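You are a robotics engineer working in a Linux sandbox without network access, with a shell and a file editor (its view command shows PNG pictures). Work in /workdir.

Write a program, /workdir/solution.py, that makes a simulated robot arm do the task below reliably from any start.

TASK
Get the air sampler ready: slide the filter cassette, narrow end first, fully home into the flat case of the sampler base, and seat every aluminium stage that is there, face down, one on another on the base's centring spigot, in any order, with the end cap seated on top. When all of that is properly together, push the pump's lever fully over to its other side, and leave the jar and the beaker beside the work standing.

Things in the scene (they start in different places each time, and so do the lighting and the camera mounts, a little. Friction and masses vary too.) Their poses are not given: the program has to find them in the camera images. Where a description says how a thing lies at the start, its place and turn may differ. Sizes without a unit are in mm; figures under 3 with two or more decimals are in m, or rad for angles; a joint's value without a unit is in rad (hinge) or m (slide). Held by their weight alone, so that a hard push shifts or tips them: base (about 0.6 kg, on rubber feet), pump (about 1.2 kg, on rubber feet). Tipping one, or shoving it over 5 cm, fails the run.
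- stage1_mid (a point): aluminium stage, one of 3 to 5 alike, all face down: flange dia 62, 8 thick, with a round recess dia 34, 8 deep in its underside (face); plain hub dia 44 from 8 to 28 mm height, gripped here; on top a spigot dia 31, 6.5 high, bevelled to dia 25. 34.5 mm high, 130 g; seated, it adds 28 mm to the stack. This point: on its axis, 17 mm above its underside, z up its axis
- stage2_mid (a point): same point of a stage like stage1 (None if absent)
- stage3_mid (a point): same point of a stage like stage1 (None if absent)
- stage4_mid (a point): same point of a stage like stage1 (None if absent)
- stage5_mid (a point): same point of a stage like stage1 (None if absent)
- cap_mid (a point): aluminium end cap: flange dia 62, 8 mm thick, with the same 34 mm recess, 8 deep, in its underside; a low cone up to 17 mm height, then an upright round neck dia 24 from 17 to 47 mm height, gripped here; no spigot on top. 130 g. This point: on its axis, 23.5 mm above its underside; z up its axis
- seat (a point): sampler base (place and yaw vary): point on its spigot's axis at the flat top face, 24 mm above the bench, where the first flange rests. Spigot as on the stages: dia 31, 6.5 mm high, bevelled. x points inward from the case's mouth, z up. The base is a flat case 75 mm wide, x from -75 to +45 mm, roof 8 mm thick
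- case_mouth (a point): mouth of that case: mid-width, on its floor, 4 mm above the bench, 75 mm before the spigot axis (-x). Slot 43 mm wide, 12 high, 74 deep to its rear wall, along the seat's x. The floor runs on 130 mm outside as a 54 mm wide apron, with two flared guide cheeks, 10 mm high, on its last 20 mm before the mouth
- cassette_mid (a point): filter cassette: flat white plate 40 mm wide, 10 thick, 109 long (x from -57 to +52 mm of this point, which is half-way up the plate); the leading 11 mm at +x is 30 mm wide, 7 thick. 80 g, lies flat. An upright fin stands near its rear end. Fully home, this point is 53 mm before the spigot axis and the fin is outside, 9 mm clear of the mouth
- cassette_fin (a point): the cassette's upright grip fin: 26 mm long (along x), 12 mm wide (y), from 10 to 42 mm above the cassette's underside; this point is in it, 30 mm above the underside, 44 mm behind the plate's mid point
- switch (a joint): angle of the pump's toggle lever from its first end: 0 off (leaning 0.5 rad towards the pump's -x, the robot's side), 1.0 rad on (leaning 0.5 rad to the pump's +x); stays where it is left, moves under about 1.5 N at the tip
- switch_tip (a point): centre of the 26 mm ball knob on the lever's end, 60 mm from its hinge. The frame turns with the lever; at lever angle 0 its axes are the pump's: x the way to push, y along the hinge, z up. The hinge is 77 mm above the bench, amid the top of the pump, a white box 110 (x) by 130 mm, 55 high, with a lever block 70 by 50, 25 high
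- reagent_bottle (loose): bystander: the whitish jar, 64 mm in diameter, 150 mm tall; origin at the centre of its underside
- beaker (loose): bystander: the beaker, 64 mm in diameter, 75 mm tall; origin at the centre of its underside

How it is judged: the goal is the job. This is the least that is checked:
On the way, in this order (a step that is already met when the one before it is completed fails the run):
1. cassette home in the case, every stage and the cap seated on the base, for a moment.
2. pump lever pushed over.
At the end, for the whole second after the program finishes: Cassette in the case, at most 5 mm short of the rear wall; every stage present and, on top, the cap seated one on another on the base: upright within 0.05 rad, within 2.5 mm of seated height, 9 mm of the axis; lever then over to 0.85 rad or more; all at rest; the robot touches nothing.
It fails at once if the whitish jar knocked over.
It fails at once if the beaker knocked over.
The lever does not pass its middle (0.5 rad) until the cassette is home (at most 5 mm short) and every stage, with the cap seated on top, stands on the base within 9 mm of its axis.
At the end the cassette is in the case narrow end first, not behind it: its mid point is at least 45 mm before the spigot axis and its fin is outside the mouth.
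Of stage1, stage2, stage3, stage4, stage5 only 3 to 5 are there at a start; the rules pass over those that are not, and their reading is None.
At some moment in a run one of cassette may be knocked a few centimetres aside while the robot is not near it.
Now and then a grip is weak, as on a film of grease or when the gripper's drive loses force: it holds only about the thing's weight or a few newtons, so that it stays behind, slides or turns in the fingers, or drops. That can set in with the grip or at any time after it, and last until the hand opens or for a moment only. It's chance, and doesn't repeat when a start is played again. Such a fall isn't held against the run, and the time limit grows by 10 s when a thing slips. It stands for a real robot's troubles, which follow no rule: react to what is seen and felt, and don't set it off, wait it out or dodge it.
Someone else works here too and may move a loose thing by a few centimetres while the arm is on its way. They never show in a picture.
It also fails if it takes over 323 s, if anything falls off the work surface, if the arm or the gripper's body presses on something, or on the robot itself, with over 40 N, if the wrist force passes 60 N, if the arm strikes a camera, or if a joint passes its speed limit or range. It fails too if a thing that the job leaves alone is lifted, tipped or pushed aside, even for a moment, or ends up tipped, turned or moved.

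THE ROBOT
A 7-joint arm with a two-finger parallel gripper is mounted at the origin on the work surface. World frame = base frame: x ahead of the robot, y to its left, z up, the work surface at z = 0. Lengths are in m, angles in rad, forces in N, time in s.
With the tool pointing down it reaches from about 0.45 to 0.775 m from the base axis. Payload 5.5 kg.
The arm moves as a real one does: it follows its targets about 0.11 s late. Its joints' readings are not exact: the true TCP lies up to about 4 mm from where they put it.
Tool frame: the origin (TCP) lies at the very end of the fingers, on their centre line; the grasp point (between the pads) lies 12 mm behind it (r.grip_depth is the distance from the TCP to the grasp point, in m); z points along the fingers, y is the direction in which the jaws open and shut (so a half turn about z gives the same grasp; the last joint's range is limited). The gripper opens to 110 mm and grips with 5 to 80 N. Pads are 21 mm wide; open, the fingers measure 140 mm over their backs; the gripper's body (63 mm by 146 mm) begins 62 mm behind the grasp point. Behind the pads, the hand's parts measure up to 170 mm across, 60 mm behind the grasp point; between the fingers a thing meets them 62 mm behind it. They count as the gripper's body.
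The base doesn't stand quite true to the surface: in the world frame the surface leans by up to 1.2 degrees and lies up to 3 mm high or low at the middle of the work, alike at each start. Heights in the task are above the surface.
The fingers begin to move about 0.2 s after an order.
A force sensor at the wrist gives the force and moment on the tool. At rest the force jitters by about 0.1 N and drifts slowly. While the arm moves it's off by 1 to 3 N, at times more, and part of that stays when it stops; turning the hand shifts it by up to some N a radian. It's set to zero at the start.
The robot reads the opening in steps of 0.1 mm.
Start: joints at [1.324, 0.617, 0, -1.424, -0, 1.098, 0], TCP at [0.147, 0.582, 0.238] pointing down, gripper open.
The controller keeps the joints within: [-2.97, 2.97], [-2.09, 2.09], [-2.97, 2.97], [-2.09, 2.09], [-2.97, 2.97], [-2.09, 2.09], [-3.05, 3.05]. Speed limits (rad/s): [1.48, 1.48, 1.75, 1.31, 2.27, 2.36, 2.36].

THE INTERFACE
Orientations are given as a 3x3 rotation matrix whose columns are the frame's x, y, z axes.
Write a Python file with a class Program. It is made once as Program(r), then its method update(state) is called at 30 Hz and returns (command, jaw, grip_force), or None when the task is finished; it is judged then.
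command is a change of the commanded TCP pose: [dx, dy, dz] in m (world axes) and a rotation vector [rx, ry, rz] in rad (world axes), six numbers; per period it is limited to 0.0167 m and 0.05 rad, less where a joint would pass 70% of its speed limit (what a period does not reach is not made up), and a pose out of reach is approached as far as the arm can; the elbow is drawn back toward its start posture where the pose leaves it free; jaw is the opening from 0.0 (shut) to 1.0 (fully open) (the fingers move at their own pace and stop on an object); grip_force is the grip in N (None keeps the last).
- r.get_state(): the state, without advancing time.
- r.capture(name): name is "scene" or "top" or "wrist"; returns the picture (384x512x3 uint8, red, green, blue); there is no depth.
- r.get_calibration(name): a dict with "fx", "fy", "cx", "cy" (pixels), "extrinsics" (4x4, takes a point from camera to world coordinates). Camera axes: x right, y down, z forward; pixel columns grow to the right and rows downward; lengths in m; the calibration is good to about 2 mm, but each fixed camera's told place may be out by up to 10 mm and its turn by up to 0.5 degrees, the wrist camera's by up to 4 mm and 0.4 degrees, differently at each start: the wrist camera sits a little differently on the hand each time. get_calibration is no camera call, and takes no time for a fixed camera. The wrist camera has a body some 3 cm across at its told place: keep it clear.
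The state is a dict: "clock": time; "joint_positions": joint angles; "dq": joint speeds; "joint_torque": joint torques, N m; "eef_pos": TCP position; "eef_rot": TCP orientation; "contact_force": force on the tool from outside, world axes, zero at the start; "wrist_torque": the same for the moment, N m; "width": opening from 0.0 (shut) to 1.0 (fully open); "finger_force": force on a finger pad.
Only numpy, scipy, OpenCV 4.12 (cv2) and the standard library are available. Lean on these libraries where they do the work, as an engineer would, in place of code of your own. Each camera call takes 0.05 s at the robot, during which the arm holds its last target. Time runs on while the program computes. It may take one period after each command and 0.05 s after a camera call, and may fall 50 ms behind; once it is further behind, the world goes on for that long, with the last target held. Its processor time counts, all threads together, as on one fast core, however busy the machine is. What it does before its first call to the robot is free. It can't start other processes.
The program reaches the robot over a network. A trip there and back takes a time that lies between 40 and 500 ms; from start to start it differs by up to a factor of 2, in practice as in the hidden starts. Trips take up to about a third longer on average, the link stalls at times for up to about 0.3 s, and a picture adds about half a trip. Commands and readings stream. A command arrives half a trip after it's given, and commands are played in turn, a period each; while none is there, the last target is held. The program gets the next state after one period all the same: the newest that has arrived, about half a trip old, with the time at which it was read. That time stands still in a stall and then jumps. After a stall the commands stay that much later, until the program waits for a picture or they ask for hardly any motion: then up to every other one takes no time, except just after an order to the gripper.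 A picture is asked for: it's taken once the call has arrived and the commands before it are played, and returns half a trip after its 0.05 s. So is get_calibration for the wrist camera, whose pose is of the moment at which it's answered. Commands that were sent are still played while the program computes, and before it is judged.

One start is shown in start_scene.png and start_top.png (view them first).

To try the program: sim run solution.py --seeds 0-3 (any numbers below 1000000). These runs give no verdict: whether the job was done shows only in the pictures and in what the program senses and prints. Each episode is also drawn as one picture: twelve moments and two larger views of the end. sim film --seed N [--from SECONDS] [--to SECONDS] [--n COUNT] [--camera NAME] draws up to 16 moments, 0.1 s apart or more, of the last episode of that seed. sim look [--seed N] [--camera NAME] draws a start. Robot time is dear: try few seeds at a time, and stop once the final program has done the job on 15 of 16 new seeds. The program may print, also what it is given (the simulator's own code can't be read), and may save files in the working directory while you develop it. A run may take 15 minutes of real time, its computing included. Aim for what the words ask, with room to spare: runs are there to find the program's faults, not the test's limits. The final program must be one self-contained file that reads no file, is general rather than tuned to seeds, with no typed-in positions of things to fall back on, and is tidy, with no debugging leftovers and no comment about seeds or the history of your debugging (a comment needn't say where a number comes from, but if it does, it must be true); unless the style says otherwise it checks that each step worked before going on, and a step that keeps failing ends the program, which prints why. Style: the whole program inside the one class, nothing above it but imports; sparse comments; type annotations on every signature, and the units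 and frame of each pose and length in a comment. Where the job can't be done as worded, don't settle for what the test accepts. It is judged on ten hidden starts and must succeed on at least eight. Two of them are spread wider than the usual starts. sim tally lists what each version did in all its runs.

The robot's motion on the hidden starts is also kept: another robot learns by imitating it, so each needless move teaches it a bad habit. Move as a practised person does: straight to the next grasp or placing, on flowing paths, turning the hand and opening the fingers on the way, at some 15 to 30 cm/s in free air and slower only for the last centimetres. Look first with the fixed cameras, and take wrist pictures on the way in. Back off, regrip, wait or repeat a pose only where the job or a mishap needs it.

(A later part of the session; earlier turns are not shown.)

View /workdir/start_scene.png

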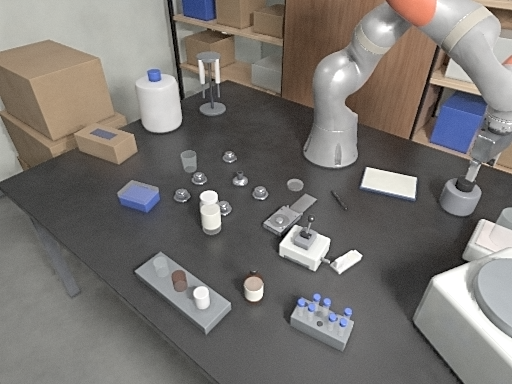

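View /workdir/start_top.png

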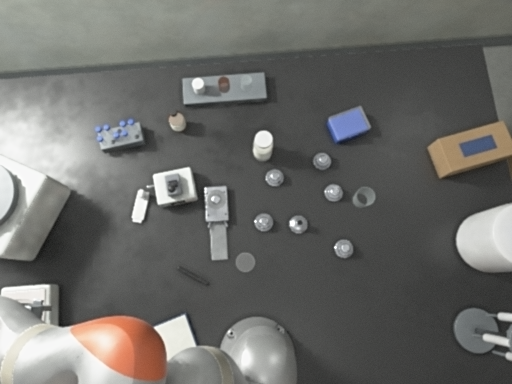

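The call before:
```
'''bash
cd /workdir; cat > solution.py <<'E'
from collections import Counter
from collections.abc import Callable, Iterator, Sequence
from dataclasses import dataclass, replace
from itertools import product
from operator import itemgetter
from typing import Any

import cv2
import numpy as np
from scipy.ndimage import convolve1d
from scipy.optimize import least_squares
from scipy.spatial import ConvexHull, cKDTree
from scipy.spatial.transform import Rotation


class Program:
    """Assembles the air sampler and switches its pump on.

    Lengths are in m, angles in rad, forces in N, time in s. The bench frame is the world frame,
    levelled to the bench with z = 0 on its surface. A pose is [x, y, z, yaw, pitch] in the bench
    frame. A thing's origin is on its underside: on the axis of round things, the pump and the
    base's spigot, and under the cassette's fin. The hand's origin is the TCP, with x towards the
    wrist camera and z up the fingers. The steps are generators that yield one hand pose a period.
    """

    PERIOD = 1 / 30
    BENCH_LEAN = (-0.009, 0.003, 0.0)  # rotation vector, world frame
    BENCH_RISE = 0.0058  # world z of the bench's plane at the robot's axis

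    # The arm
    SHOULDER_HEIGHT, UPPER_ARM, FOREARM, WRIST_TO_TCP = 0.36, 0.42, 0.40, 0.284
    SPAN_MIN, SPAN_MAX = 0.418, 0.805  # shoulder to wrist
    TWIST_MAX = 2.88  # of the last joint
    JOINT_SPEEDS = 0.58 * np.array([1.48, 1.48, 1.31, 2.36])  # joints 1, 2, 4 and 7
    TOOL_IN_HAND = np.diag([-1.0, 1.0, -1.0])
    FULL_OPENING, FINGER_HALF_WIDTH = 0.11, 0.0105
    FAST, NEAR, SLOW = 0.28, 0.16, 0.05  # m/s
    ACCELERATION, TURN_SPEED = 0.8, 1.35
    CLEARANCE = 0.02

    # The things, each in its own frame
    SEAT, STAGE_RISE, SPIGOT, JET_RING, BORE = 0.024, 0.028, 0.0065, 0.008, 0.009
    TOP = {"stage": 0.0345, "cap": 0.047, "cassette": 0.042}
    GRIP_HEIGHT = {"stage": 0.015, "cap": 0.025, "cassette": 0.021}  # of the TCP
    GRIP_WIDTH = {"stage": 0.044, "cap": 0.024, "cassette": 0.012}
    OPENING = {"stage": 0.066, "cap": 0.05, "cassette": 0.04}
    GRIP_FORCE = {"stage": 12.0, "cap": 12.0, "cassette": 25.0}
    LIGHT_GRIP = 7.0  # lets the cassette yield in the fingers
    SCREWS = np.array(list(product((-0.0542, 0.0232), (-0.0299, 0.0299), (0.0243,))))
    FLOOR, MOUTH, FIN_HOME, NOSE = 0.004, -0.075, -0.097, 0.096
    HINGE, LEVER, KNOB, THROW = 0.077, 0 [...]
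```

        gap = self.cassette_gap(view)
        self.cassette_home = gap is not None and gap < 0.0025
        fin = self.MOUTH - self.NOSE - 0.01 if gap is None else self.FIN_HOME - gap
        self.cassette.pose = self.offset(self.base, fin, 0, self.FLOOR)
        if not self.cassette_home:
            raise self.Mishap("the cassette is not home")

    def stack_part(self) -> Iterator[np.ndarray]:
        part = min(self.loose, key=lambda p: (p.pose[2] < self.SEAT, p.kind == "cap", self.apart(p.pose, self.base)))
        grasp = self.round_grasp(part)
        yield from self.travel(self.reachable(self.offset(grasp, 0, 0, 0.065)), self.OPENING[part.kind])
        view = yield from self.look()
        pose = self.find_part(view, part)
        if pose is None:
            yield from self.look_round()
            raise self.Mishap(f"the {part.kind} was not where it was expected")
        part.pose = pose
        yield from self.pick(part, self.round_grasp(part))

        yield from self.travel(self.stack_lookout(self.GRIP_HEIGHT[part.kind], self.hand[4]))
        view = yield from self.look()
        carried = self.held_round(view)
        seat = self.find_seat(self.blank(view, self.shapes[part.kind], carried))
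        seated = self.hand + [*(seat - carried)[:3], 0, 0] + [0, 0, 0.0007, 0, 0]
        unloaded = self.force()
        above, near = (self.offset(seated, 0, 0, z) for z in (0.027, 0.009))
        self.stack_in_doubt = True
        yield from self.move([above, near, seated], [self.NEAR, 0.1, self.SLOW], blend=0.018, limit=15.0)
        yield from self.settle()
        self.stack_in_doubt = np.linalg.norm(self.force() - unloaded) > 4.0
        part.pose = seat
        yield from self.release()
        if not self.stack_in_doubt:
            self.loose.remove(part)
            self.stack.append(part)

    def round_grasp(self, part: Part) -> np.ndarray:
        """Hand pose on a stage or the cap, clear of its neighbours and little turned."""
        spot = self.offset(part.pose, 0, 0, self.GRIP_HEIGHT[part.kind])
        grasps = np.array([[*spot[:3], yaw, lean] for yaw in self.yaws_at(spot)
                           for lean in (0, 0.08, -0.08, 0.18, -0.18)])
        to_base = np.arctan2(*(self.base - spot)[1::-1])
        costs = 0.5 * np.abs(grasps[:, 4]) + 0.015 * np.abs(self.wrap(grasps[:, 3] - to_base))
        options = np.stack([grasps, grasps + [0, 0, 0.04, 0, 0]], axis=1)
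        return self.best_of(options, costs, part, self.OPENING[part.kind])

    def stack_lookout(self, grip_height: float, lean: float) -> np.ndarray:
        """Hand pose beside and above the stack with the camera over it, turned to suit the placing."""
        seat = self.next_seat()
        options = []
        for yaw, z in product(self.yaws_at(seat), (0.04, 0.07)):
            seated = np.array([*seat[:2], seat[2] + grip_height, yaw, lean])
            options.append([self.offset(seated, -0.06, 0, z), seated])
        options = np.array(options)
        return self.best_of(options, np.linalg.norm(options[:, 0, :3] - options[:, 1, :3], axis=1), "stack")

    def next_seat(self) -> np.ndarray:
        """Pose of the next part when seated."""
        under = self.stack[-1].pose if self.stack else self.base
        return np.array([*under[:2], self.base[2] + self.SEAT + self.STAGE_RISE * len(self.stack), 0, 0])

    def find_seat(self, view: View) -> np.ndarray:
        """Pose of the next part when seated, after checking the one below it."""
        if not self.stack:
            self.find_base(view)
        elif not self.confirm_seated(view, self.stack[-1]):
            self.loose.append(self.stack.pop())
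            self.stack_in_doubt = True
            raise self.Mishap("the top stage does not look seated")
        return self.next_seat()

    def confirm_seated(self, view: View, part: Part) -> bool:
        """Whether the part stands at its pose on the stack; if so the pose is refined."""
        if part.kind == "cap":
            pose, score = self.find_bore(view, part.pose, 0.0)
            seen = [pose] if score > 0.6 else []
        else:
            seen = [p for p in self.stages_in(view, part.pose, 0.02) if abs(p[2] - part.pose[2]) < 0.004]
        if not seen:
            return False
        top = np.array([0, 0, self.TOP[part.kind]])
        centre = view.cast(view.project(seen[0][:3] + top), part.pose[2] + top[2])
        if self.apart(centre, part.pose) > 0.0035:
            return False
        part.pose = np.array([*centre[:2], *part.pose[2:]])
        return True

    def inspect_stack(self) -> Iterator[np.ndarray]:
        """Finds out, with the hand empty, whether the loose part nearest the stack is seated on it."""
        part = min(self.loose, key=lambda p: self.apart(p.pose, self.base))
        yield from self.travel(self.stack_lookout(0.03, 0.0))
        view = yield from self.look()
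        before = self.base
        self.find_base(view)
        for below in self.stack:
            below.pose = below.pose + [*(self.base - before)[:3], 0, 0]
        self.stack_in_doubt = False
        part.pose = self.next_seat()
        if self.confirm_seated(view, part):
            self.loose.remove(part)
            self.stack.append(part)
            return
        for z in (part.pose[2], self.SEAT / 2):
            part.pose[2] = z
            pose = self.find_part(view, part)
            if pose is not None:
                part.pose = pose
                return
        yield from self.look_round()

    def switch_on(self) -> Iterator[np.ndarray]:
        cap = self.stack[-1]
        yield from self.travel(self.offset(np.array([*cap.pose[:3], self.hand[3], 0]), 0, 0, 0.085))
        view = yield from self.look()
        if not self.confirm_seated(view, cap):
            self.loose.append(self.stack.pop())
            self.stack_in_doubt = True
            raise self.Mishap("the cap does not look seated")
        for part in self.stack:
            view = self.blank(view, self.shapes[part.kind], part.pose)
        self.check_cassette(view)

        lookout = self.reachable(self.facing(self.offset(self.pump, -0.075, 0, 0.165)))
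        yield from self.travel(lookout, 0.0)
        self.lever_angle((yield from self.look()))
        throw = self.LEVER * np.sin(self.THROW)
        reach = self.KNOB + self.FINGER_HALF_WIDTH
        behind, over, end = (self.facing(self.offset(self.pump, x - reach, 0, 0.123))
                             for x in (-throw - 0.016, throw - 0.012, throw - 0.001))
        yield from self.move([behind, over, end], [self.NEAR, 0.07, 0.03], blend=0.012, limit=9.0)
        yield from self.travel(self.reachable(self.offset(end, -0.05, 0, 0.04)), rise=0.0)
        if self.lever_angle((yield from self.look())) < 0.9:
            raise self.Mishap("the lever is not fully over")
        self.switched_on = True

    # ------------------------------------------------------------------ gripping and recovering

    def pick(self, part: Part, grasp: np.ndarray) -> Iterator[np.ndarray]:
        """Comes down to the hand pose grasp and grips the part."""
        above = np.array([*grasp[:2], min(self.hand[2] - 0.005, grasp[2] + 0.055), *grasp[3:]])
        near = self.offset(grasp, 0, 0, 0.012)
        if abs(grasp[3] - self.hand[3]) > 0.6:
            yield from self.travel(above)
        yield from self.move([above, near, grasp], [self.NEAR, self.NEAR, 0.08], blend=0.02, limit=12.0)
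        self.opening, self.grip_force = 0.0, self.GRIP_FORCE[part.kind]
        widths = []
        while len(widths) < 45 and not (self.width() < self.OPENING[part.kind] - 0.006
                                        and len(widths) > 3 and abs(widths[-3] - self.width()) < 0.0003
                                        and self.state["finger_force"] > 0.3):
            widths.append(self.width())
            yield self.hand
        if abs(self.width() - self.GRIP_WIDTH[part.kind]) > 0.003:
            self.opening = self.OPENING[part.kind]
            yield from self.wait(0.5)
            raise self.Mishap(f"the fingers closed to {1000 * self.width():.0f} mm on the {part.kind}")
        self.held, self.held_width, self.grasp = part, self.width(), self.hand

    def release(self) -> Iterator[np.ndarray]:
        if self.held is not None:
            self.opening, self.held = self.OPENING[self.held.kind], None
        yield from self.wait(1.5, lambda: self.width() > min(self.held_width + 0.006, self.opening - 0.002))

    def carried_pose(self) -> np.ndarray:
        """Pose of the held part if it has not moved in the fingers."""
        inside = self.rotation(self.grasp).T @ (self.held.pose - self.grasp)[:3]
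        return np.array([*self.transform(self.hand, inside), *(self.held.pose + self.hand - self.grasp)[3:]])

    def dropped(self) -> Mishap:
        """Books the held part as lying under the hand, and opens the fingers."""
        part, self.held = self.held, None
        hand = self.measured_pose()
        part.pose = np.array([*hand[:2], 0.0, hand[3], 0.0])
        self.opening = self.OPENING[part.kind]
        self.stack_in_doubt = part.kind != "cassette" and self.apart(hand, self.base) < 0.075
        return self.Slip(f"the {part.kind} slipped from the fingers")

    def check_grip(self) -> None:
        if self.held is not None and self.width() < self.held_width - 0.004:
            raise self.dropped()

    def free_hand(self) -> Iterator[np.ndarray]:
        """After a mishap: backs off what the hand presses on and lets go of what it holds."""
        try:
            if np.linalg.norm(self.force()) > 8.0:
                back = self.measured_pose() + [*(0.001 * self.force() / np.linalg.norm(self.force())), 0, 0]
                yield from self.move([back], [self.SLOW], limit=np.inf)
            if self.held is not None and not (self.stack_in_doubt and self.apart(self.hand, self.base) < 0.02):
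                yield from self.travel(self.offset(self.grasp, 0, 0, 0.045))
                self.grip_force = self.LIGHT_GRIP
                yield from self.move([self.offset(self.grasp, 0, 0, 0.001)], [self.SLOW], limit=15.0)
        except self.Mishap as why:
            print(f"free_hand: {why}")
        yield from self.release()

    def look_round(self) -> Iterator[np.ndarray]:
        """Swings the arm out of the top camera's way and finds the loose things again."""
        seeking_cassette = not self.cassette_home
        bearing = np.arctan2(self.base[1], self.base[0]) + (-0.6 if seeking_cassette else 0.6)
        aside = np.array([0.5 * np.cos(bearing), 0.5 * np.sin(bearing), 0.24, self.hand[3], 0.0])
        yield from self.travel(self.facing(aside))
        yield from self.wait(0.15)
        view = self.top_view()
        if seeking_cassette:
            self.cassette.pose = self.require(view, "cassette", np.arange(0, 2 * np.pi, 0.17)) + self.top_error
            return
        found = [p for p in self.discs(view) if self.apart(p.pose, self.base) > 0.04]
        if Counter(p.kind for p in found) != Counter(p.kind for p in self.loose):
            raise self.Failure("a stage or the cap is no longer standing face down within reach")
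        self.loose = found

    # ------------------------------------------------------------------ finding the things

    def read_scene(self) -> None:
        view = self.top_view()
        for kind, yaws in (("base", np.arange(-1.0, 1.01, 0.1)), ("pump", np.arange(-1.35, 1.36, 0.15)),
                           ("cassette", np.arange(0, 2 * np.pi, 0.2)), ("jar", [0.0])):
            pose = self.require(view, kind, yaws)
            view = self.blank(view, self.shapes[kind], pose)
            if kind == "base":
                self.base = pose
            elif kind == "pump":
                self.pump = pose
            elif kind == "cassette":
                self.cassette.pose = pose
            else:
                self.bystanders.append(self.Part(kind, pose))
        self.loose = self.discs(view)
        kinds = Counter(part.kind for part in self.loose)
        if kinds["cap"] != 1 or not 3 <= kinds["stage"] <= 5:
            raise self.Failure(f"found {kinds['stage']} stages and {kinds['cap']} caps")
        for part in self.loose:
            view = self.blank(view, self.shapes[part.kind], part.pose)
        self.bystanders += [self.Part("beaker", pose) for pose, score
                            in self.candidates(view, "beaker", self.WORK_CENTRE, self.WORK_RADIUS, [0.0], 4)
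                            if score > 0.6]
        brown = cv2.blur(view.rgb[..., 0].astype(np.float32) - view.rgb[..., 2], (5, 5)) > 14
        _, _, stats, centres = cv2.connectedComponentsWithStats(brown.astype(np.uint8))
        places = view.cast(centres, 0.085)
        self.bystanders += [self.Part("bottle", np.array([x, y, 0, 0, 0])) for x, y, _
                            in places[self.in_work_area(places) & (stats[:, 4] > 40) & (stats[:, 4] < 600)]]

    def require(self, view: View, kind: str, yaws: Sequence[float]) -> np.ndarray:
        """Pose of the one thing of its kind in the work area."""
        pose, score = self.locate(view, kind, self.WORK_CENTRE, self.WORK_RADIUS, yaws)
        if score < 0.45:
            raise self.Failure(f"cannot find the {kind}")
        return pose

    def discs(self, view: View) -> list[Part]:
        """The stages and the cap that stand on the bench, from the top camera."""
        parts = []
        for pose, score in self.candidates(view, "stage", self.WORK_CENTRE, self.WORK_RADIUS, [0.0], 11):
            metal = self.tones(view, view.grey, pose, (0.008, 0.014, 0.02, 0.025), 0.01)
            bench = np.median(self.tones(view, view.grey, pose, (0.04,), 0.0))
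            red, blue = (self.tones(view, view.rgb[..., c].copy(), pose, (0.005, 0.015), 0.01).mean() for c in (0, 2))
            if (score > 0.75 and metal.mean() > 1.3 * bench and metal.std() > 0.04 * metal.mean()
                    and abs(red - blue) < 0.06 * (red + blue)):
                bore = self.tones(view, view.grey, pose, (0.003,), self.TOP["cap"]).mean()
                parts.append(self.Part("cap" if bore < 0.7 * metal.mean() else "stage", pose + self.top_error))
        return parts

    def find_base(self, view: View) -> None:
        """Measures the base's pose in a wrist picture, by its outline and then its screws."""
        pose, score = self.fit(view, self.shapes["base"], self.base, (0.005, 0.005, 0.002, 0.03, 0), (5, 3))
        if not self.top_error.any() or score < 0.6:
            pose, score = self.locate(view, "base", self.base, 0.045, self.base[3] + np.arange(-2, 3) * 0.05)
        if score < 0.45:
            raise self.Mishap("cannot make out the base")
        pixels, _ = self.spots(view, 0.0019 / view.pixel_size(self.SEAT))
        misses, nearest = cKDTree(pixels).query(view.project(self.transform(pose, self.SCREWS)))
        seen = misses < 3.5
        points, normals = self.outline(view, self.shapes["base"], pose)
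        found, weights, _ = self.edges(view, view.project(self.transform(pose, points)), normals, 2)
        pose = self.solve(view, pose, pose, np.array([0.005, 0.005, 0.002, 0.03, 0]),
                          np.vstack([points, self.SCREWS[seen].repeat(2, axis=0)]),
                          np.vstack([found, pixels[nearest[seen]].repeat(2, axis=0)]),
                          np.vstack([normals, np.tile(np.eye(2), (seen.sum(), 1))]),
                          np.concatenate([0.3 * weights, np.full(2 * seen.sum(), 8.0)]), 0.5)
        if not self.top_error.any():
            self.top_error[:2] = (pose - self.base)[:2]
            self.pump = self.pump + self.top_error
            for part in self.loose + self.bystanders:
                part.pose = part.pose + self.top_error
        self.base = pose

    def cassette_gap(self, view: View) -> float | None:
        """How far (m) the cassette in the slot is from the rear wall, by its rear edges; None if unseen."""
        home = self.offset(self.base, self.FIN_HOME, 0, self.FLOOR)
        points, normals = self.outline(view, self.shapes["cassette"], home)
        rear = points[:, 0] < -0.0129
        points, normals = points[rear], normals[rear]
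        gaps = np.arange(-0.004, 0.085, 0.0003)
        pixels = view.project(self.transform(home, points[:, None] - gaps[:, None] * [1, 0, 0]))
        inside, outside = (view.sample(view.grey, pixels + k * normals[:, None]) for k in (1, -1))
        steps = np.clip((inside - outside) / (inside + 20), -0.15, 0.15) + 0.05 * (inside - outside) / 255
        scores = np.mean(steps * view.sample(view.clear, pixels), axis=0)
        return float(gaps[np.argmax(scores)]) if scores.max() > 0.025 else None

    def held_cassette(self, view: View) -> np.ndarray:
        """Pose of the cassette in the fingers."""
        expected = self.carried_pose()
        grip = np.array([0, 0, 0.032])
        fits = []
        for droop in (0.0, 0.12, 0.25, 0.4, 0.6, 0.8, 1.0):
            prior = expected + [0, 0, 0, 0, droop]
            prior[:3] += self.transform(expected, grip) - self.transform(prior, grip)
            fits.append(self.fit(view, self.shapes["cassette"], prior, (0.002, 0.002, 0.001, 0.02, 0.03), (9, 4, 2)))
            if fits[0][1] > 0.8:
                break
        pose, score = max(fits, key=itemgetter(1))
        if score < 0.5:
            raise self.Mishap("cannot make out the cassette in the fingers")
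        return pose

    def held_round(self, view: View) -> np.ndarray:
        """Pose of the stage or the cap in the fingers."""
        expected = self.carried_pose()
        if self.held.kind == "cap":
            pose, score = self.find_bore(view, expected, 0.002)
            seen = [pose] if score > 0.6 else []
        else:
            seen = self.stages_in(view, expected, 0.015)
        if not seen or np.linalg.norm(seen[0][:3] - expected[:3]) > 0.016:
            raise self.Mishap(f"the {self.held.kind} is not sitting properly in the fingers")
        return seen[0]

    def find_part(self, view: View, part: Part) -> np.ndarray | None:
        """Pose of a loose stage or the cap, at or near where it was last seen."""
        others = [p.pose for p in self.loose if p is not part] + [p.pose for p in self.stack[-1:]]
        if part.kind == "stage":
            seen = self.stages_in(view, part.pose, 0.1)
        else:
            seen = []
            for pose, score in self.candidates(view, "cap", part.pose, 0.1, [0.0], 3):
                bore, match = self.find_bore(view, pose, 0.0)
                if score > 0.4 and match > 0.6:
                    seen.append(bore)
        seen = [pose for pose in seen if all(np.linalg.norm((pose - p)[:3]) > 0.02 for p in others)]
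        return seen[0] if seen else None

    def find_bore(self, view: View, guess: np.ndarray, height_spread: float) -> tuple[np.ndarray, float]:
        """Pose and score of the cap by its dark bore; height_spread (m) is 0 to keep the guess's z."""
        z = guess[2] + self.TOP["cap"]
        ticks = np.arange(-0.012, 0.0121, 0.001)
        shifts = np.array(list(product(ticks, ticks, (0,))))
        inner, outer = (view.sample(view.grey, view.project(self.circle(radius, z) + (shifts + [*guess[:2], 0])[:, None]))
                        for radius in (self.BORE - 0.002, self.BORE + 0.0015))
        start = guess + [*shifts[np.argmax((outer - inner).mean(axis=1))], 0, 0]
        return self.fit(view, [self.circle(self.BORE, self.TOP["cap"], 48)], start,
                        (0.005, 0.005, height_spread, 0, 0), (3, 2), sign=-1)

    def stages_in(self, view: View, guess: np.ndarray, radius: float) -> list[np.ndarray]:
        """Poses of the stages within about radius (m) of guess, nearest first, by the six jets on top."""
        top = guess[:3] + [0, 0, self.TOP["stage"]]
        eye = view.camera[:3, 3]
        pixels, strength = self.spots(view, max(1.0, 0.0007 / view.pixel_size(top[2])))
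        flat = view.cast(pixels, top[2])[:, :2] @ [1, 1j]  # x + iy
        near = np.nonzero(np.abs(flat - complex(*top[:2])) < radius + self.JET_RING)[0]
        flat = flat[near[np.argsort(-strength[near])[:200]]]
        if len(flat) < 6:
            return []
        tree = cKDTree(np.column_stack([flat.real, flat.imag]))
        first, second = tree.query_pairs(2.7 * self.JET_RING, output_type="ndarray").T
        arms = (flat[first] - flat[second]) / 2
        sixths = np.exp(1j * np.pi / 3 * np.arange(6))
        rings = (flat[first] - arms)[:, None] + arms[:, None] * sixths
        misses, nearest = tree.query(np.stack([rings.real, rings.imag], axis=-1))
        good = (misses.max(axis=1) < 0.17 * np.abs(arms)) & (np.abs(arms) > 0.7 * self.JET_RING)
        poses = []
        for jets in {frozenset(row): flat[row] for row in nearest[good]}.values():
            middle = np.array([jets.mean().real, jets.mean().imag, top[2]])
            centre = eye + (middle - eye) * self.JET_RING / abs(np.mean(jets / sixths))
            poses.append(np.array([*centre[:2], centre[2] - self.TOP["stage"], 0, 0]))
        return sorted(poses, key=lambda pose: np.linalg.norm((pose - guess)[:3]))

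    def lever_angle(self, view: View) -> float:
        """Measures the pump's pose and its lever's angle (0 off, 1 on) in a wrist picture."""
        pose, score = self.locate(view, "pump", self.pump, 0.04, self.pump[3] + np.arange(-2, 3) * 0.06)
        if score < 0.5:
            raise self.Mishap("cannot make out the pump")
        self.pump = pose
        leans = np.arange(-0.6, 0.6, 0.01)
        knobs = self.transform(pose, np.column_stack(
            [self.LEVER * np.sin(leans), 0 * leans, self.HINGE + self.LEVER * np.cos(leans)]))
        rays = knobs - view.camera[:3, 3]
        rays /= np.linalg.norm(rays, axis=1, keepdims=True)
        rim = self.circle(1.0, 0.0)
        rims = rim - rays[:, None] * (rays @ rim.T)[..., None]
        rims /= np.linalg.norm(rims, axis=2, keepdims=True)
        inner, outer = (view.sample(view.grey, view.project(knobs[:, None] + radius * rims))
                        for radius in (self.KNOB - 0.001, self.KNOB + 0.001))
        return float(leans[np.argmax(np.mean((outer - inner) / (outer + inner + 20), axis=1))] + self.THROW)

    # ------------------------------------------------------------------ pictures

    def top_view(self) -> View:
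        lens = self.robot.get_calibration("top")
        return self.make_view(self.robot.capture("top"), lens, np.linalg.inv(self.bench) @ lens["extrinsics"])

    def look(self) -> Iterator[np.ndarray]:
        """Returns a wrist View, taken once the arm has caught up with its commands."""
        yield from self.wait(0.1)
        rgb = self.robot.capture("wrist")
        self.state = self.robot.get_state()
        self.check_grip()
        if np.abs(self.measured_pose() - self.hand)[:3].max() > 0.001:
            yield from self.wait(0.3)
            rgb = self.robot.capture("wrist")
            self.state = self.robot.get_state()
            self.sent, self.hand = self.hand_frame(), self.measured_pose()
        view = self.make_view(rgb, self.lens, self.hand_frame() @ self.mount)
        inner = self.width() / 2
        fingers = [self.box(-0.011, 0.011, 0.0075, 0, 0.07) + [0, side * (inner + 0.0075), 0] for side in (-1, 1)]
        return self.blank(view, [*fingers, self.box(-0.032, 0.032, 0.085, 0.074, 0.09)], self.hand)

    def make_view(self, rgb: np.ndarray, lens: dict, camera: np.ndarray) -> View:
        """camera: 4x4, camera to bench."""
        grey = cv2.cvtColor(rgb.astype(np.float32), cv2.COLOR_RGB2GRAY)
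        clear = np.pad(np.ones(np.subtract(grey.shape, 4), np.float32), 2)
        return self.View(rgb, grey, clear, np.array([lens["fx"], lens["fy"]]),
                         np.array([lens["cx"], lens["cy"]]), camera)

    def align_wrist_camera(self) -> None:
        """Corrects the wrist camera's place on the hand by the edges of the open fingers (hand frame)."""
        view = self.make_view(self.robot.capture("wrist"), self.lens, self.mount)
        inner, outer, tip = self.width() / 2 + 0.003, self.width() / 2 + 0.0145, 0.0012
        lines = [((outer, 0.004), (outer, 0.04), (-1, 0)), ((inner, 0.004), (inner, 0.026), (1, 0)),
                 ((inner + 0.002, tip), (outer - 0.002, tip), (0, 1))]  # (y, z): from, to, inward
        points, inward = [], []
        for side, (start, end, normal) in product((-1, 1), lines):
            points += [[self.FINGER_HALF_WIDTH, side * y, z] for y, z in np.linspace(start, end, 12)]
            inward += [[0, side * normal[0], normal[1]]] * 12
        points = np.array(points)
        along = view.project(points + 0.001 * np.cross(inward, [1, 0, 0])) - view.project(points)
        normals = along[:, ::-1] * [1, -1] / np.linalg.norm(along, axis=1, keepdims=True)
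        normals *= np.sign(np.sum(normals * (view.project(points + 0.001 * np.array(inward))
                                             - view.project(points)), axis=1))[:, None]
        shifts = np.array(list(product(np.arange(-0.005, 0.0051, 0.001), repeat=3)))
        pixels = view.project(points + shifts[:, None])
        steps = view.sample(view.grey, pixels + 1.5 * normals) - view.sample(view.grey, pixels - 1.5 * normals)
        pose = np.array([*shifts[np.argmax(np.clip(steps, -40, 40).sum(axis=1))], 0, 0])
        found, weights, _ = self.edges(view, view.project(self.transform(pose, points)), normals, 2.5)
        pose = self.solve(view, pose, np.zeros(5), np.array([0.003, 0.003, 0.003, 0, 0]),
                          points, found, normals, weights, 0.5)
        self.mount[:3, 3] -= pose[:3]

    def blank(self, view: View, solids: list[np.ndarray], pose: np.ndarray) -> View:
        """The view without the pixels covered by the solids at pose."""
        clear = view.clear.copy()
        for solid in solids:
            hull = cv2.convexHull(np.int32(view.project(self.transform(pose, solid)).round()))
            cv2.fillConvexPoly(clear, hull, 0)
            cv2.polylines(clear, [hull], True, 0, 3)
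        return replace(view, clear=clear)

    def tones(self, view: View, image: np.ndarray, pose: np.ndarray, radii: Sequence[float], z: float) -> np.ndarray:
        """The image's values on circles of these radii (m) at height z (m) above pose."""
        points = np.vstack([self.circle(radius, z, 16) for radius in radii])
        return view.sample(image, view.project(self.transform(pose, points)))

    def spots(self, view: View, size: float) -> tuple[np.ndarray, np.ndarray]:
        """Pixels and strengths of small round dark spots; size is the filter's sigma in pixels."""
        smooth = cv2.GaussianBlur(view.grey, (0, 0), size)
        xx, yy, xy = (cv2.Sobel(smooth, -1, *order, scale=0.25) for order in ((2, 0), (0, 2), (1, 1)))
        trace = xx + yy
        roundness = (trace - np.hypot(xx - yy, 2 * xy)) * size ** 2 / (smooth + 20) * view.clear
        rows, cols = np.nonzero((trace == cv2.dilate(trace, np.ones((3, 3)))) & (roundness > 0.012))
        across, down = (self.vertex(*(trace[rows + k * dr, cols + k * dc] for k in (-1, 0, 1)))
                        for dr, dc in ((0, 1), (1, 0)))
        return np.column_stack([cols + across, rows + down]), roundness[rows, cols]

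    @staticmethod
    def vertex(before: np.ndarray, peak: np.ndarray, after: np.ndarray) -> np.ndarray:
        """Offset, in samples, of the top of the parabola through three values."""
        return np.clip(0.5 * (before - after) / np.minimum(before - 2 * peak + after, -1e-6), -1, 1)

    def locate(self, view: View, kind: str, centre: np.ndarray, radius: float,
               yaws: Sequence[float]) -> tuple[np.ndarray, float]:
        """Best pose and score of a thing within radius (m) of the pose centre."""
        fits = self.candidates(view, kind, centre, radius, yaws, 3)
        if kind == "cassette" and fits:
            turned = self.offset(max(fits, key=itemgetter(1))[0], self.NOSE - 0.013, 0, 0) + [0, 0, 0, np.pi, 0]
            fits.append(self.refine(view, kind, turned, True))
        return max(fits, key=itemgetter(1), default=(centre, 0.0))

    def refine(self, view: View, kind: str, rough: np.ndarray, turns: bool) -> tuple[np.ndarray, float]:
        reach = 0.007 / view.pixel_size(rough[2] + self.OUTLINE_HEIGHT[kind])
        return self.fit(view, self.shapes[kind], rough, (0.02, 0.02, 0.002, 0.3 * turns, 0),
                        (reach, 3, 2) if reach > 3 else (3, 2))

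    def candidates(self, view: View, kind: str, centre: np.ndarray, radius: float, yaws: Sequence[float],
                   count: int) -> list[tuple[np.ndarray, float]]:
        """Poses and scores of the best matches of a thing's footprint within radius (m) of the pose centre."""
        z, cell = centre[2] + self.OUTLINE_HEIGHT[kind], 0.004 if radius < 0.2 else 0.005
        solids = self.shapes[kind]
        half = int(max(np.linalg.norm(s[:, :2], axis=1).max() for s in solids) / cell) + 2
        ticks = np.arange(-int(radius / cell) - half, int(radius / cell) + half + 1) * cell
        grid = np.dstack([*np.meshgrid(ticks + centre[0], ticks + centre[1]), np.full((len(ticks),) * 2, z)])
        pixels = view.project(grid)
        blurred = cv2.GaussianBlur(view.grey, (0, 0), max(0.5, 0.4 * cell / view.pixel_size(z)))
        down, across = np.gradient(np.log(view.sample(blurred, pixels) + 20))
        gain = cv2.erode(view.sample(view.clear, pixels), np.ones((3, 3))) / (np.hypot(down, across) + 0.15)
        # Summed over a footprint, this is the edge strength pointing in across its outline.
        field = -(np.gradient(down * gain, axis=0) + np.gradient(across * gain, axis=1))
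        scores = []
        for yaw in yaws:
            mask = np.zeros((2 * half + 1,) * 2, np.uint8)
            for solid in solids:
                corners = self.transform(np.array([0, 0, 0, yaw, 0]), solid)[:, :2] * 0.95 / cell + half
                cv2.fillConvexPoly(mask, cv2.convexHull(np.int32(corners * 16)), 1, shift=4)
            scores.append(cv2.matchTemplate(field, mask.astype(np.float32), cv2.TM_CCORR))
        places = grid[half:-half, half:-half]
        best = np.max(scores, axis=0)
        peaks = (best == cv2.dilate(best, np.ones((11, 11)))) & (best > 0) & self.in_work_area(places)
        peaks &= np.linalg.norm(places[..., :2] - centre[:2], axis=2) < radius
        turns = np.asarray(yaws)[np.argmax(np.array(scores)[:, peaks], axis=0)]
        return [self.refine(view, kind, np.array([*places[peaks][i, :2], centre[2], turns[i], 0]), len(yaws) > 1)
                for i in np.argsort(-best[peaks])[:count]]

    @staticmethod
    def in_work_area(points: np.ndarray) -> np.ndarray:
        """Whether bench-frame points (m) are ahead of the robot and in or near its reach."""
        distance = np.linalg.norm(points[..., :2], axis=-1)
        return (distance > 0.3) & (distance < 0.86) & (points[..., 0] > 0.15)

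    def fit(self, view: View, solids: list[np.ndarray], prior: np.ndarray, spread: Sequence[float],
            reaches: Sequence[float], sign: int = 1) -> tuple[np.ndarray, float]:
        """Pose of a bright (sign 1) or dark (-1) silhouette near prior, and the share of it confirmed."""
        pose, score = prior, 0.0
        for reach in reaches:
            points, normals = self.outline(view, solids, pose)
            found, strength, visible = self.edges(
                view, view.project(self.transform(pose, points)), sign * normals, reach)
            if visible.sum() < max(8, 0.25 * len(points)):
                return pose, 0.0
            pose = self.solve(view, pose, prior, np.array(spread), points, found, normals, strength, reach / 4)
            miss = np.sum((view.project(self.transform(pose, points)) - found) * normals, axis=1)
            score = np.sum(strength / (1 + miss ** 4)) / visible.sum()
        return pose, float(score)

    def outline(self, view: View, solids: list[np.ndarray], pose: np.ndarray) -> tuple[np.ndarray, np.ndarray]:
        """Points (m, the thing's frame) on the silhouette, and its inward normals in the picture."""
        hulls = [ConvexHull(view.project(self.transform(pose, solid))) for solid in solids]
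        points, normals = [], []
        for solid, hull in zip(solids, hulls):
            first, second = hull.simplices.T
            lengths = np.linalg.norm(hull.points[first] - hull.points[second], axis=1)
            counts = np.clip(lengths // 2.5, 1, 40).astype(int)
            side = np.repeat(np.arange(len(counts)), counts)
            share = np.concatenate([(np.arange(n) + 0.5) / n for n in counts])[:, None]
            along = solid[first[side]] * (1 - share) + solid[second[side]] * share
            seen = view.project(self.transform(pose, along))
            outside = np.ones(len(along), bool)
            for other in hulls:
                if other is not hull:
                    outside &= (seen @ other.equations[:, :2].T + other.equations[:, 2]).max(axis=1) > 0.5
            points.append(along[outside])
            normals.append(-hull.equations[side[outside], :2])
        return np.vstack(points), np.vstack(normals)

    def edges(self, view: View, pixels: np.ndarray, normals: np.ndarray,
              reach: float) -> tuple[np.ndarray, np.ndarray, np.ndarray]:
        """Dark-to-bright steps within reach (pixels) along the normals: pixels, strength 0..1, visibility."""
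        steps = np.arange(-reach - 1, reach + 1.25, 0.5)
        lines = pixels[:, None] + steps[:, None] * normals[:, None]
        profile = view.sample(view.grey, lines)
        visible = view.sample(view.clear, lines).min(axis=1) > 0.5
        slope = profile[:, 2:] - profile[:, :-2]
        offsets = steps[1:-1]
        best = np.argmax((slope * np.exp(-0.5 * (offsets / reach) ** 2))[:, 1:-1], axis=1) + 1
        before, peak, after = (slope[np.arange(len(best)), best + k] for k in (-1, 0, 1))
        contrast = np.maximum(peak, 0) / (profile.mean(axis=1) + 20)
        strength = contrast ** 2 / (contrast ** 2 + 0.06 ** 2) * visible
        return pixels + (offsets[best] + 0.5 * self.vertex(before, peak, after))[:, None] * normals, strength, visible

    def solve(self, view: View, pose: np.ndarray, prior: np.ndarray, spread: np.ndarray, points: np.ndarray,
              found: np.ndarray, normals: np.ndarray, weights: np.ndarray, scale: float) -> np.ndarray:
        """The pose that puts the points (m, the thing's frame) on their found pixels.

        spread (m, rad) is the prior's, 0 to hold a coordinate; misses over scale (pixels) count less.
        """
        free = spread > 0

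        def moved(x: np.ndarray) -> np.ndarray:
            result = prior.copy()
            result[free] += x * spread[free]
            return result

        def residuals(x: np.ndarray) -> np.ndarray:
            miss = np.sum((view.project(self.transform(moved(x), points)) - found) * normals, axis=1)
            return np.concatenate([weights * miss / (1 + (miss / scale) ** 2) ** 0.25, x])

        start = (pose - prior)[free] / spread[free]
        return moved(least_squares(residuals, start, method="lm", xtol=1e-3, ftol=1e-3).x)

    # ------------------------------------------------------------------ moving

    def wait(self, seconds: float, until: Callable[[], bool] = bool) -> Iterator[np.ndarray]:
        for _ in range(round(seconds / self.PERIOD)):
            if until():
                return
            self.check_grip()
            yield self.hand

    def settle(self) -> Iterator[np.ndarray]:
        yield from self.wait(0.8, lambda: np.abs(self.measured_pose() - self.hand)[:3].max() < 0.0004)

    def touch_down(self, depth: float) -> Iterator[np.ndarray]:
        """Lowers the held thing by at most depth (m) until it is supported, then takes the load off it."""
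        unloaded, lowest = self.force()[2], self.hand[2] - depth
        step = np.array([0, 0, 0.005 * self.PERIOD, 0, 0])
        while self.force()[2] - unloaded < 4.5 and self.hand[2] > lowest:
            self.check_grip()
            yield self.hand - step
        yield from self.move([self.offset(self.hand, 0, 0, 0.0007)], [self.SLOW], limit=np.inf)

    def travel(self, goal: np.ndarray, opening: float | None = None, rise: float | None = None) -> Iterator[np.ndarray]:
        """Goes to the hand pose goal by the shortest clear route, first straight up by rise (m)."""
        start = self.hand
        around = [p for p in [self.cassette, *self.loose, *self.stack] if p is not self.held
                  and self.apart(p.pose, start) < 0.03 and start[2] < p.pose[2] + self.TOP[p.kind] + 0.003]
        if rise is None:
            rise = max([p.pose[2] + self.TOP[p.kind] + 0.003 - start[2] for p in around], default=0.0)
            rise += 0.01 * (self.held is not None and abs(start[2] - self.grasp[2]) < 0.01)
        clear_of_start = self.offset(start, 0, 0, rise)
        ends = self.clearances(np.array([clear_of_start, goal]), self.held, max(self.width(), opening or 0))
        needed = np.minimum(self.CLEARANCE, ends.min(axis=0) - 0.002)
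        inward = -(start + goal)[:2] / np.linalg.norm((start + goal)[:2])
        routes = []
        for lift, hump, bow in product((0.0, 0.025, 0.06, 0.1, 0.15), (0.0, 0.03, 0.06, 0.1), (0.0, 0.06)):
            first = self.offset(clear_of_start, 0, 0, lift + 0.02 * (rise > 0))
            route = [first] if rise + lift > 0 else []
            if hump + bow > 0:
                route += [first + share * (goal - first) + [*(bow * inward), hump, 0, 0] for share in (0.25, 0.75)]
            routes.append([*route, goal])
        best, least = routes[0], np.inf
        for length, route in sorted(((np.linalg.norm(np.diff([start, *r], axis=0)[:, :3], axis=1).sum(), r)
                                     for r in routes), key=itemgetter(0)):
            if length > least:
                break
            path = self.round_off(route, [self.FAST] * len(route), 0.08, rise, 0.015)[0]
            path = path[np.linalg.norm((path - start)[:, :3], axis=1) >= rise]
            gaps = self.clearances(path, self.held, max(self.width(), opening or 0)).min(axis=0)
            cost = length + 20 * np.maximum(needed - gaps, 0).sum()
            if cost < least:
                best, least = route, cost
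        yield from self.move(best, [self.FAST] * len(best), blend=0.08, straight=rise, opening=opening)

    def move(self, route: list[np.ndarray], speeds: list[float], blend: float = 0.03, straight: float = 0.0,
             limit: float = 20.0, opening: float | None = None) -> Iterator[np.ndarray]:
        """Runs through the hand poses at these speeds (m/s), stopping if the force changes by limit (N)."""
        poses = self.schedule(*self.round_off(route, speeds, blend, straight, 0.002))
        unloaded = self.force()
        for count, pose in enumerate(poses):
            if opening is not None and count >= len(poses) // 2:
                self.opening = opening
            if np.linalg.norm(self.force() - unloaded) > limit:
                raise self.Mishap("the hand met resistance")
            try:
                self.check_grip()
            except self.Slip:
                yield from (poses[min(count + k, len(poses) - 1)] for k in (0, 1, 1, 2, 2))
                raise
            yield pose

    def round_off(self, route: list[np.ndarray], speeds: list[float], blend: float, straight: float,
                  spacing: float) -> tuple[np.ndarray, np.ndarray]:
        """Hand poses spacing (m) apart, and their speeds (m/s), along the route with rounded corners.

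        A corner is rounded over at most blend (m), and the first straight (m) stays straight.
        """
        corners = np.array([self.hand, *route])
        legs = np.maximum(self.stride(np.diff(corners, axis=0)), 1e-9)
        pieces, last = [], corners[0]
        for i in range(1, len(route)):
            before = min(blend, max(legs[0] - straight, 0) if i == 1 else legs[i - 1] / 2)
            after = min(blend, legs[i] / 2)
            entry = corners[i] + (corners[i - 1] - corners[i]) * before / legs[i - 1]
            leave = corners[i] + (corners[i + 1] - corners[i]) * after / legs[i]
            pieces += [(last, (last + entry) / 2, entry, speeds[i - 1]), (entry, corners[i], leave, speeds[i - 1])]
            last = leave
        pieces.append((last, (last + corners[-1]) / 2, corners[-1], speeds[-1]))
        path, limits = [corners[:1]], [speeds[:1]]
        for a, b, c, speed in pieces:
            length = self.stride(b - a) + self.stride(c - b)
            if length > 1e-6:
                t = np.linspace(0, 1, int(length / spacing) + 3)[1:, None]
                path.append((1 - t) ** 2 * a + 2 * t * (1 - t) * b + t ** 2 * c)
                limits.append(np.full(len(t), speed))
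        return self.reachable(np.vstack(path)), np.concatenate(limits)

    def schedule(self, path: np.ndarray, limits: np.ndarray) -> np.ndarray:
        """One hand pose a period along the path, within the speed, acceleration and joint limits."""
        if len(path) < 3:
            return path[-1:]
        steps = np.diff(path, axis=0)
        lengths = np.maximum(self.stride(steps), 1e-9)
        least_times = np.max([np.linalg.norm(steps[:, :3], axis=1) / limits[1:],
                              np.linalg.norm(steps[:, 3:], axis=1) / self.TURN_SPEED,
                              (np.abs(np.diff(self.joints(path), axis=0)) / self.JOINT_SPEEDS).max(axis=1)], axis=0)
        caps = lengths / np.maximum(least_times, 1e-9)
        bends = self.stride(np.diff(steps / lengths[:, None], axis=0)) / (lengths[1:] + lengths[:-1]) * 2
        inner = np.min([caps[1:], caps[:-1], np.sqrt(1.5 * self.ACCELERATION / (bends + 1e-6))], axis=0)
        squared = np.concatenate([[0.0], inner ** 2, [0.0]])
        gain = 2 * self.ACCELERATION * np.concatenate([[0.0], np.cumsum(lengths)])
        squared = np.minimum(np.minimum.accumulate(squared - gain) + gain,
                             np.minimum.accumulate((squared + gain)[::-1])[::-1] - gain)
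        speeds = np.sqrt(np.maximum(squared, 0))
        times = np.concatenate([[0.0], np.cumsum(2 * lengths / np.maximum(speeds[1:] + speeds[:-1], 1e-4))])
        ticks = np.arange(0, times[-1] + 2 * self.PERIOD, self.PERIOD)
        poses = np.column_stack([np.interp(ticks, times, column) for column in path.T])
        return convolve1d(poses, [0.25, 0.5, 0.25], axis=0, mode="nearest")

    @staticmethod
    def stride(steps: np.ndarray) -> np.ndarray:
        """Lengths (m) of pose differences, with turns counted at a lever of 0.1 m."""
        return np.linalg.norm(steps * [1, 1, 1, 0.1, 0.1], axis=-1)

    # ------------------------------------------------------------------ reach and clearance

    def wrist(self, poses: np.ndarray) -> np.ndarray:
        """The wrist's centre (m, bench axes) relative to the shoulder for hand poses."""
        shoulder = np.array([0, 0, self.SHOULDER_HEIGHT]) @ self.bench[:3, :3] - [0, 0, self.BENCH_RISE]
        return poses[..., :3] + self.WRIST_TO_TCP * self.rotation(poses)[..., 2] - shoulder

    def span(self, poses: np.ndarray) -> np.ndarray:
        return np.linalg.norm(self.wrist(poses), axis=-1)

    def joints(self, poses: np.ndarray) -> np.ndarray:
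        """Joints 1, 2, 4 and 7 for hand poses, with the elbow upright."""
        wrist, span = self.wrist(poses), self.span(poses)
        upper, fore = self.UPPER_ARM, self.FOREARM
        bearing = np.arctan2(wrist[:, 1], wrist[:, 0])
        elbow = np.arccos(np.clip((span ** 2 - upper ** 2 - fore ** 2) / (2 * upper * fore), -1, 1))
        shoulder = np.arccos(wrist[:, 2] / span) - np.arctan2(fore * np.sin(elbow), upper + fore * np.cos(elbow))
        return np.column_stack([bearing, shoulder, -elbow, bearing - poses[:, 3]])

    def reachable(self, poses: np.ndarray) -> np.ndarray:
        """Hand poses, shifted towards or away from the robot where the elbow's range needs it."""
        wrist = self.wrist(poses)
        span = np.clip(np.linalg.norm(wrist, axis=-1, keepdims=True), self.SPAN_MIN - 0.003, self.SPAN_MAX + 0.003)
        result = poses.copy()
        result[..., :2] += wrist[..., :2] * (np.sqrt(span ** 2 - wrist[..., 2:] ** 2)
                                             / np.linalg.norm(wrist[..., :2], axis=-1, keepdims=True) - 1)
        return result

    def least_lean(self, pose: np.ndarray) -> float:
        """The least forward pitch that brings a hand pose near the robot within reach."""
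        leans = np.arange(0, 0.6, 0.01)
        spans = self.span(np.column_stack([np.tile(pose[:4], (len(leans), 1)), leans]))
        return float(leans[np.argmax(spans >= min(self.SPAN_MIN, spans.max()))])

    def facing(self, pose: np.ndarray) -> np.ndarray:
        """The hand pose with its yaw in the last joint's range."""
        bearing = np.arctan2(pose[1], pose[0])
        yaw = bearing + np.clip(self.wrap(pose[3] - bearing), -self.TWIST_MAX, self.TWIST_MAX)
        return np.array([*pose[:3], yaw, pose[4]])

    def yaws_at(self, pose: np.ndarray) -> np.ndarray:
        """Hand yaws to choose from at pose, the present one among them."""
        yaws = self.hand[3] + np.arange(-24, 25) * np.pi / 12
        return yaws[np.abs(yaws - np.arctan2(pose[1], pose[0])) < self.TWIST_MAX - 0.15]

    def best_of(self, options: np.ndarray, costs: np.ndarray | float = 0.0, target: Part | str | None = None,
                opening: float | None = None) -> np.ndarray:
        """The first hand pose of the option (a row of poses) that is nearest, in reach and clear."""
        spans = self.span(options)
        away = options[:, 0] - self.hand
        costs = (costs + np.linalg.norm(away[:, :3], axis=1) + 0.03 * np.abs(away[:, 3])
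                 + 300 * np.maximum(np.maximum(self.SPAN_MIN - spans, spans - self.SPAN_MAX), 0).max(axis=1))
        best, least = 0, np.inf
        for i in np.argsort(costs):
            if costs[i] > least:
                break
            gaps = self.clearances(options[i], target, opening or self.width()).min(axis=0)
            cost = costs[i] + 300 * np.sum(np.maximum(self.CLEARANCE + 0.005 - gaps, 0) ** 2)
            if cost < least:
                best, least = i, cost
        return options[best, 0]

    def clearances(self, poses: np.ndarray, target: Part | str | None, opening: float) -> np.ndarray:
        """Gaps (m) between the hand with its load at each pose and each obstacle other than target."""
        points = [self.shapes["hand"][0], np.array(list(product(
            (-0.0105, 0.0105), (-opening / 2 - 0.015, -opening / 2, opening / 2, opening / 2 + 0.015), (0.0,))))]
        if self.held is not None:
            load = self.shapes["plate"][0] if self.held is self.cassette else self.circle(0.031, 0.0, 12)
            points.append((self.transform(self.held.pose, load) - self.grasp[:3]) @ self.rotation(self.grasp))
        points = np.vstack(points) @ self.rotation(poses).transpose(0, 2, 1) + poses[:, None, :3]
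        posts = self.obstacles(target)
        aside = np.hypot(points[..., :1] - posts[:, 0], points[..., 1:2] - posts[:, 1]) - posts[:, 3]
        return np.maximum(aside, points[..., 2:] - posts[:, 2]).min(axis=1)

    def obstacles(self, target: Part | str | None) -> np.ndarray:
        """Upright cylinders (x, y, top, radius; m, bench frame) round everything but the target."""
        posts = {"stage": [(0, 0, 0.008, 0.031), (0, 0, 0.035, 0.022)],
                 "cap": [(0, 0, 0.015, 0.031), (0, 0, 0.047, 0.012)],
                 "cassette": [(0, 0, 0.042, 0.015), (0.02, 0, 0.01, 0.03), (0.07, 0, 0.01, 0.03)],
                 "base": [(-0.04, 0, 0.024, 0.048), (0.01, 0, 0.031, 0.048)],
                 "pump": [*product((-0.025, 0.025), (-0.033, 0.033), (0.055,), (0.042,)),
                          (0, 0, 0.09, 0.04), (-0.027, 0, 0.143, 0.016)],
                 "jar": [(0, 0, 0.15, 0.036)], "beaker": [(0, 0, 0.075, 0.036)],
                 "bottle": [(0, 0, 0.1, 0.03), (0, 0, 0.135, 0.018)]}
        things = [self.Part("pump", self.pump), self.cassette, *self.bystanders, *self.loose]
        if target != "stack":
            things += [self.Part("base", self.base), *self.stack]
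        return np.array([[*self.transform(thing.pose, np.array(post[:3])), post[3]] for thing in things
                         if thing is not target and thing is not self.held for post in posts[thing.kind]])

    # ------------------------------------------------------------------ frames, readings and shapes

    def hand_frame(self) -> np.ndarray:
        """The measured hand, 4x4, hand to bench."""
        return np.linalg.inv(self.bench) @ self.frame(self.state["eef_rot"] @ self.TOOL_IN_HAND, self.state["eef_pos"])

    def measured_pose(self) -> np.ndarray:
        frame = self.hand_frame()
        yaw, pitch, _ = Rotation.from_matrix(frame[:3, :3]).as_euler("ZYX")
        bearing = np.arctan2(frame[1, 3], frame[0, 3])
        return np.array([*frame[:3, 3], bearing + self.wrap(yaw - bearing), pitch])

    def width(self) -> float:
        return self.state["width"] * self.FULL_OPENING

    def force(self) -> np.ndarray:
        """Force (N, bench axes) on the tool."""
        return self.state["contact_force"] @ self.bench[:3, :3]

    @staticmethod
    def frame(rotation: np.ndarray, origin: np.ndarray) -> np.ndarray:
        return np.vstack([np.column_stack([rotation, origin]), [0, 0, 0, 1]])

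    @staticmethod
    def rotation(poses: np.ndarray) -> np.ndarray:
        cy, sy, cp, sp = np.cos(poses[..., 3]), np.sin(poses[..., 3]), np.cos(poses[..., 4]), np.sin(poses[..., 4])
        rows = np.array([[cy * cp, -sy, cy * sp], [sy * cp, cy, sy * sp], [-sp, 0 * cy, cp]])
        return rows if rows.ndim == 2 else np.moveaxis(rows, (0, 1), (-2, -1))

    def transform(self, pose: np.ndarray, points: np.ndarray) -> np.ndarray:
        """Bench-frame points (m) from points in the frame at pose."""
        return points @ self.rotation(pose).T + pose[:3]

    @staticmethod
    def offset(pose: np.ndarray, ahead: float, left: float, up: float, pitch: float = 0.0) -> np.ndarray:
        """The pose shifted (m) along its level axes and pitched."""
        c, s = np.cos(pose[3]), np.sin(pose[3])
        return pose + [c * ahead - s * left, s * ahead + c * left, up, 0, pitch]

    def relative(self, pose: np.ndarray, to: np.ndarray) -> np.ndarray:
        """The pose in the frame of the level pose to."""
        return np.array([*(pose - to)[:3] @ self.rotation(to), self.wrap(pose[3] - to[3]), pose[4]])

    @staticmethod
    def apart(a: np.ndarray, b: np.ndarray) -> float:
        """Level distance (m) between two poses."""
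        return float(np.linalg.norm(a[:2] - b[:2]))

    @staticmethod
    def wrap(angle: np.ndarray | float) -> np.ndarray | float:
        return (angle + np.pi) % (2 * np.pi) - np.pi

    @staticmethod
    def box(x0: float, x1: float, half: float, z0: float, z1: float) -> np.ndarray:
        """Corners (m, the thing's frame) of a box that is centred in y."""
        return np.array(list(product((x0, x1), (-half, half), (z0, z1))))

    @staticmethod
    def circle(radius: float, z: float, count: int = 24) -> np.ndarray:
        """Points (m, the thing's frame) on a level circle about the z axis."""
        angles = np.arange(count) * 2 * np.pi / count
        return np.column_stack([radius * np.cos(angles), radius * np.sin(angles), np.full(count, z)])

    def make_shapes(self) -> dict[str, list[np.ndarray]]:
        """Convex solids of each thing, and points on the hand's and the plate's undersides (m, own frames)."""
        box, circle = self.box, self.circle

        def drum(radius: float, z0: float, z1: float) -> np.ndarray:
            return np.vstack([circle(radius, z0), circle(radius, z1)])

        def sheet(x0: float, x1: float, y0: float, y1: float, z: float) -> np.ndarray:
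            xs, ys = (np.linspace(a, b, int((b - a) / 0.022) + 2) for a, b in ((x0, x1), (y0, y1)))
            return np.array(list(product(xs, ys, (z,))))

        return {
            "stage": [drum(0.0307, 0.002, 0.0075), drum(0.022, 0.008, 0.028)],
            "cap": [drum(0.0307, 0.002, 0.0075), drum(0.012, 0.017, 0.047)],
            "cassette": [box(-0.013, 0.085, 0.02, 0, 0.01), box(0.08, 0.096, 0.015, 0.0015, 0.0085),
                         box(-0.013, 0.013, 0.006, 0.005, 0.042)],
            "base": [box(-0.075, 0.045, 0.0373, 0.016, 0.0235), box(-0.205, -0.06, 0.027, 0.002, 0.004)],
            "pump": [box(-0.055, 0.055, 0.065, 0.04, 0.053)],
            "jar": [drum(0.032, 0.02, 0.12), drum(0.029, 0.12, 0.15)],
            "beaker": [np.vstack([circle(0.029, 0.002), circle(0.033, 0.075)])],
            "plate": [sheet(-0.013, 0.096, -0.02, 0.02, 0.0)],
            "hand": [np.vstack([sheet(-0.032, 0.032, -0.085, 0.085, 0.072), sheet(0.05, 0.09, -0.008, 0.032, 0.118),
                                circle(0.055, 0.15, 12)])],
        }
E
cat > dev/t2.py <<'E'
import pickle,numpy as np,cv2,time,sys,glob
sys.path.insert(0,'.')
np.set_printoptions(suppress=True,linewidth=200,precision=3)
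from solution import Program
class R:
    def __init__(s,d): s.d=d
    def get_state(s): return s.d['st']
    def capture(s,n): return s.d[n]
    def get_calibration(s,n): return s.d[n+'_cal']
for k in range(len(glob.glob('dev/data/start_*'))):
    d=pickle.load(open(f'dev/data/start_{k}.pkl','rb'));P=Program(R(d));m=P.mount.copy()
    t=time.process_time();P.align_wrist_camera()
    try: P.read_scene()
    except P.Failure as e: print(k,'FAIL',e);continue
    t=time.process_time()-t
    g=P.cassette_grasp()
    ins=np.array([P.offset(P.base,x,0,.025,g[4]) for x in(-.177,-.097)]);c1=P.clearances(g[None],P.cassette,.04).min();P.held=P.cassette;P.grasp=g
    print(k,round(t,2),((P.mount-m)[:3,3]*1e3).round(1),len(P.loose),[b.kind[:3] for b in P.bystanders],'base',P.base[[0,1,3]],'pump',P.pump[[0,1,3]],'grasp',g[[0,1,3,4]],'clr',round(c1,3),P.clearances(ins,'stack',.04).min().round(3),'jar',P.bystanders[0].pose[:2])
E
OMP_NUM_THREADS=1 python3 dev/t2.py
```

```text
0 FAIL cannot find the jar
1 FAIL cannot find the jar
2 FAIL cannot find the jar
3 FAIL cannot find the jar
4 FAIL cannot find the jar
5 FAIL cannot find the jar
6 FAIL cannot find the jar
7 FAIL cannot find the jar
8 FAIL cannot find the jar
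9 FAIL cannot find the jar
10 FAIL cannot find the jar
11 FAIL cannot find the jar
12 FAIL cannot find the jar
13 FAIL found 5 stages and 0 caps
14 FAIL cannot find the jar
15 0.49 [-1.7 -2.9 -1.7] 4 ['jar', 'bea', 'bea'] base [ 0.706  0.139 -0.18 ] pump [ 0.561  0.374 -0.295] grasp [ 0.428  0.167 -1.045  0.   ] clr 0.052 0.043 jar [ 0.639 -0.105]
16 0.46 [ 1.  -0.  -0.9] 4 ['jar', 'bea', 'bea', 'bot'] base [ 0.581  0.039 -0.062] pump [0.609 0.236 0.481] grasp [ 0.487  0.184 -2.407  0.06 ] clr 0.04 0.06 jar [ 0.359 -0.225]
17 FAIL cannot find the jar
18 0.47 [ 1.2  1.1 -1.3] 6 ['jar', 'bea', 'bea', 'bot'] base [ 0.568  0.112 -0.173] pump [ 0.629  0.309 -0.159] grasp [0.512 0.347 3.475 0.01 ] clr 0.027 0.022 jar [ 0.598 -0.13 ]
19 FAIL cannot find the jar
20 0.58 [-1.3  0.9 -0.3] 4 ['jar', 'bea', 'bea', 'bot'] base [ 0.71  -0.001  0.007] pump [0.632 0.277 0.01 ] grasp [0.457 0.145 2.977 0.   ] clr 0.064 0.022 jar [ 0.444 -0.059]
21 FAIL cannot find the jar
22 FAIL found 2 stages and 1 caps
23 FAIL cannot find the jar
```

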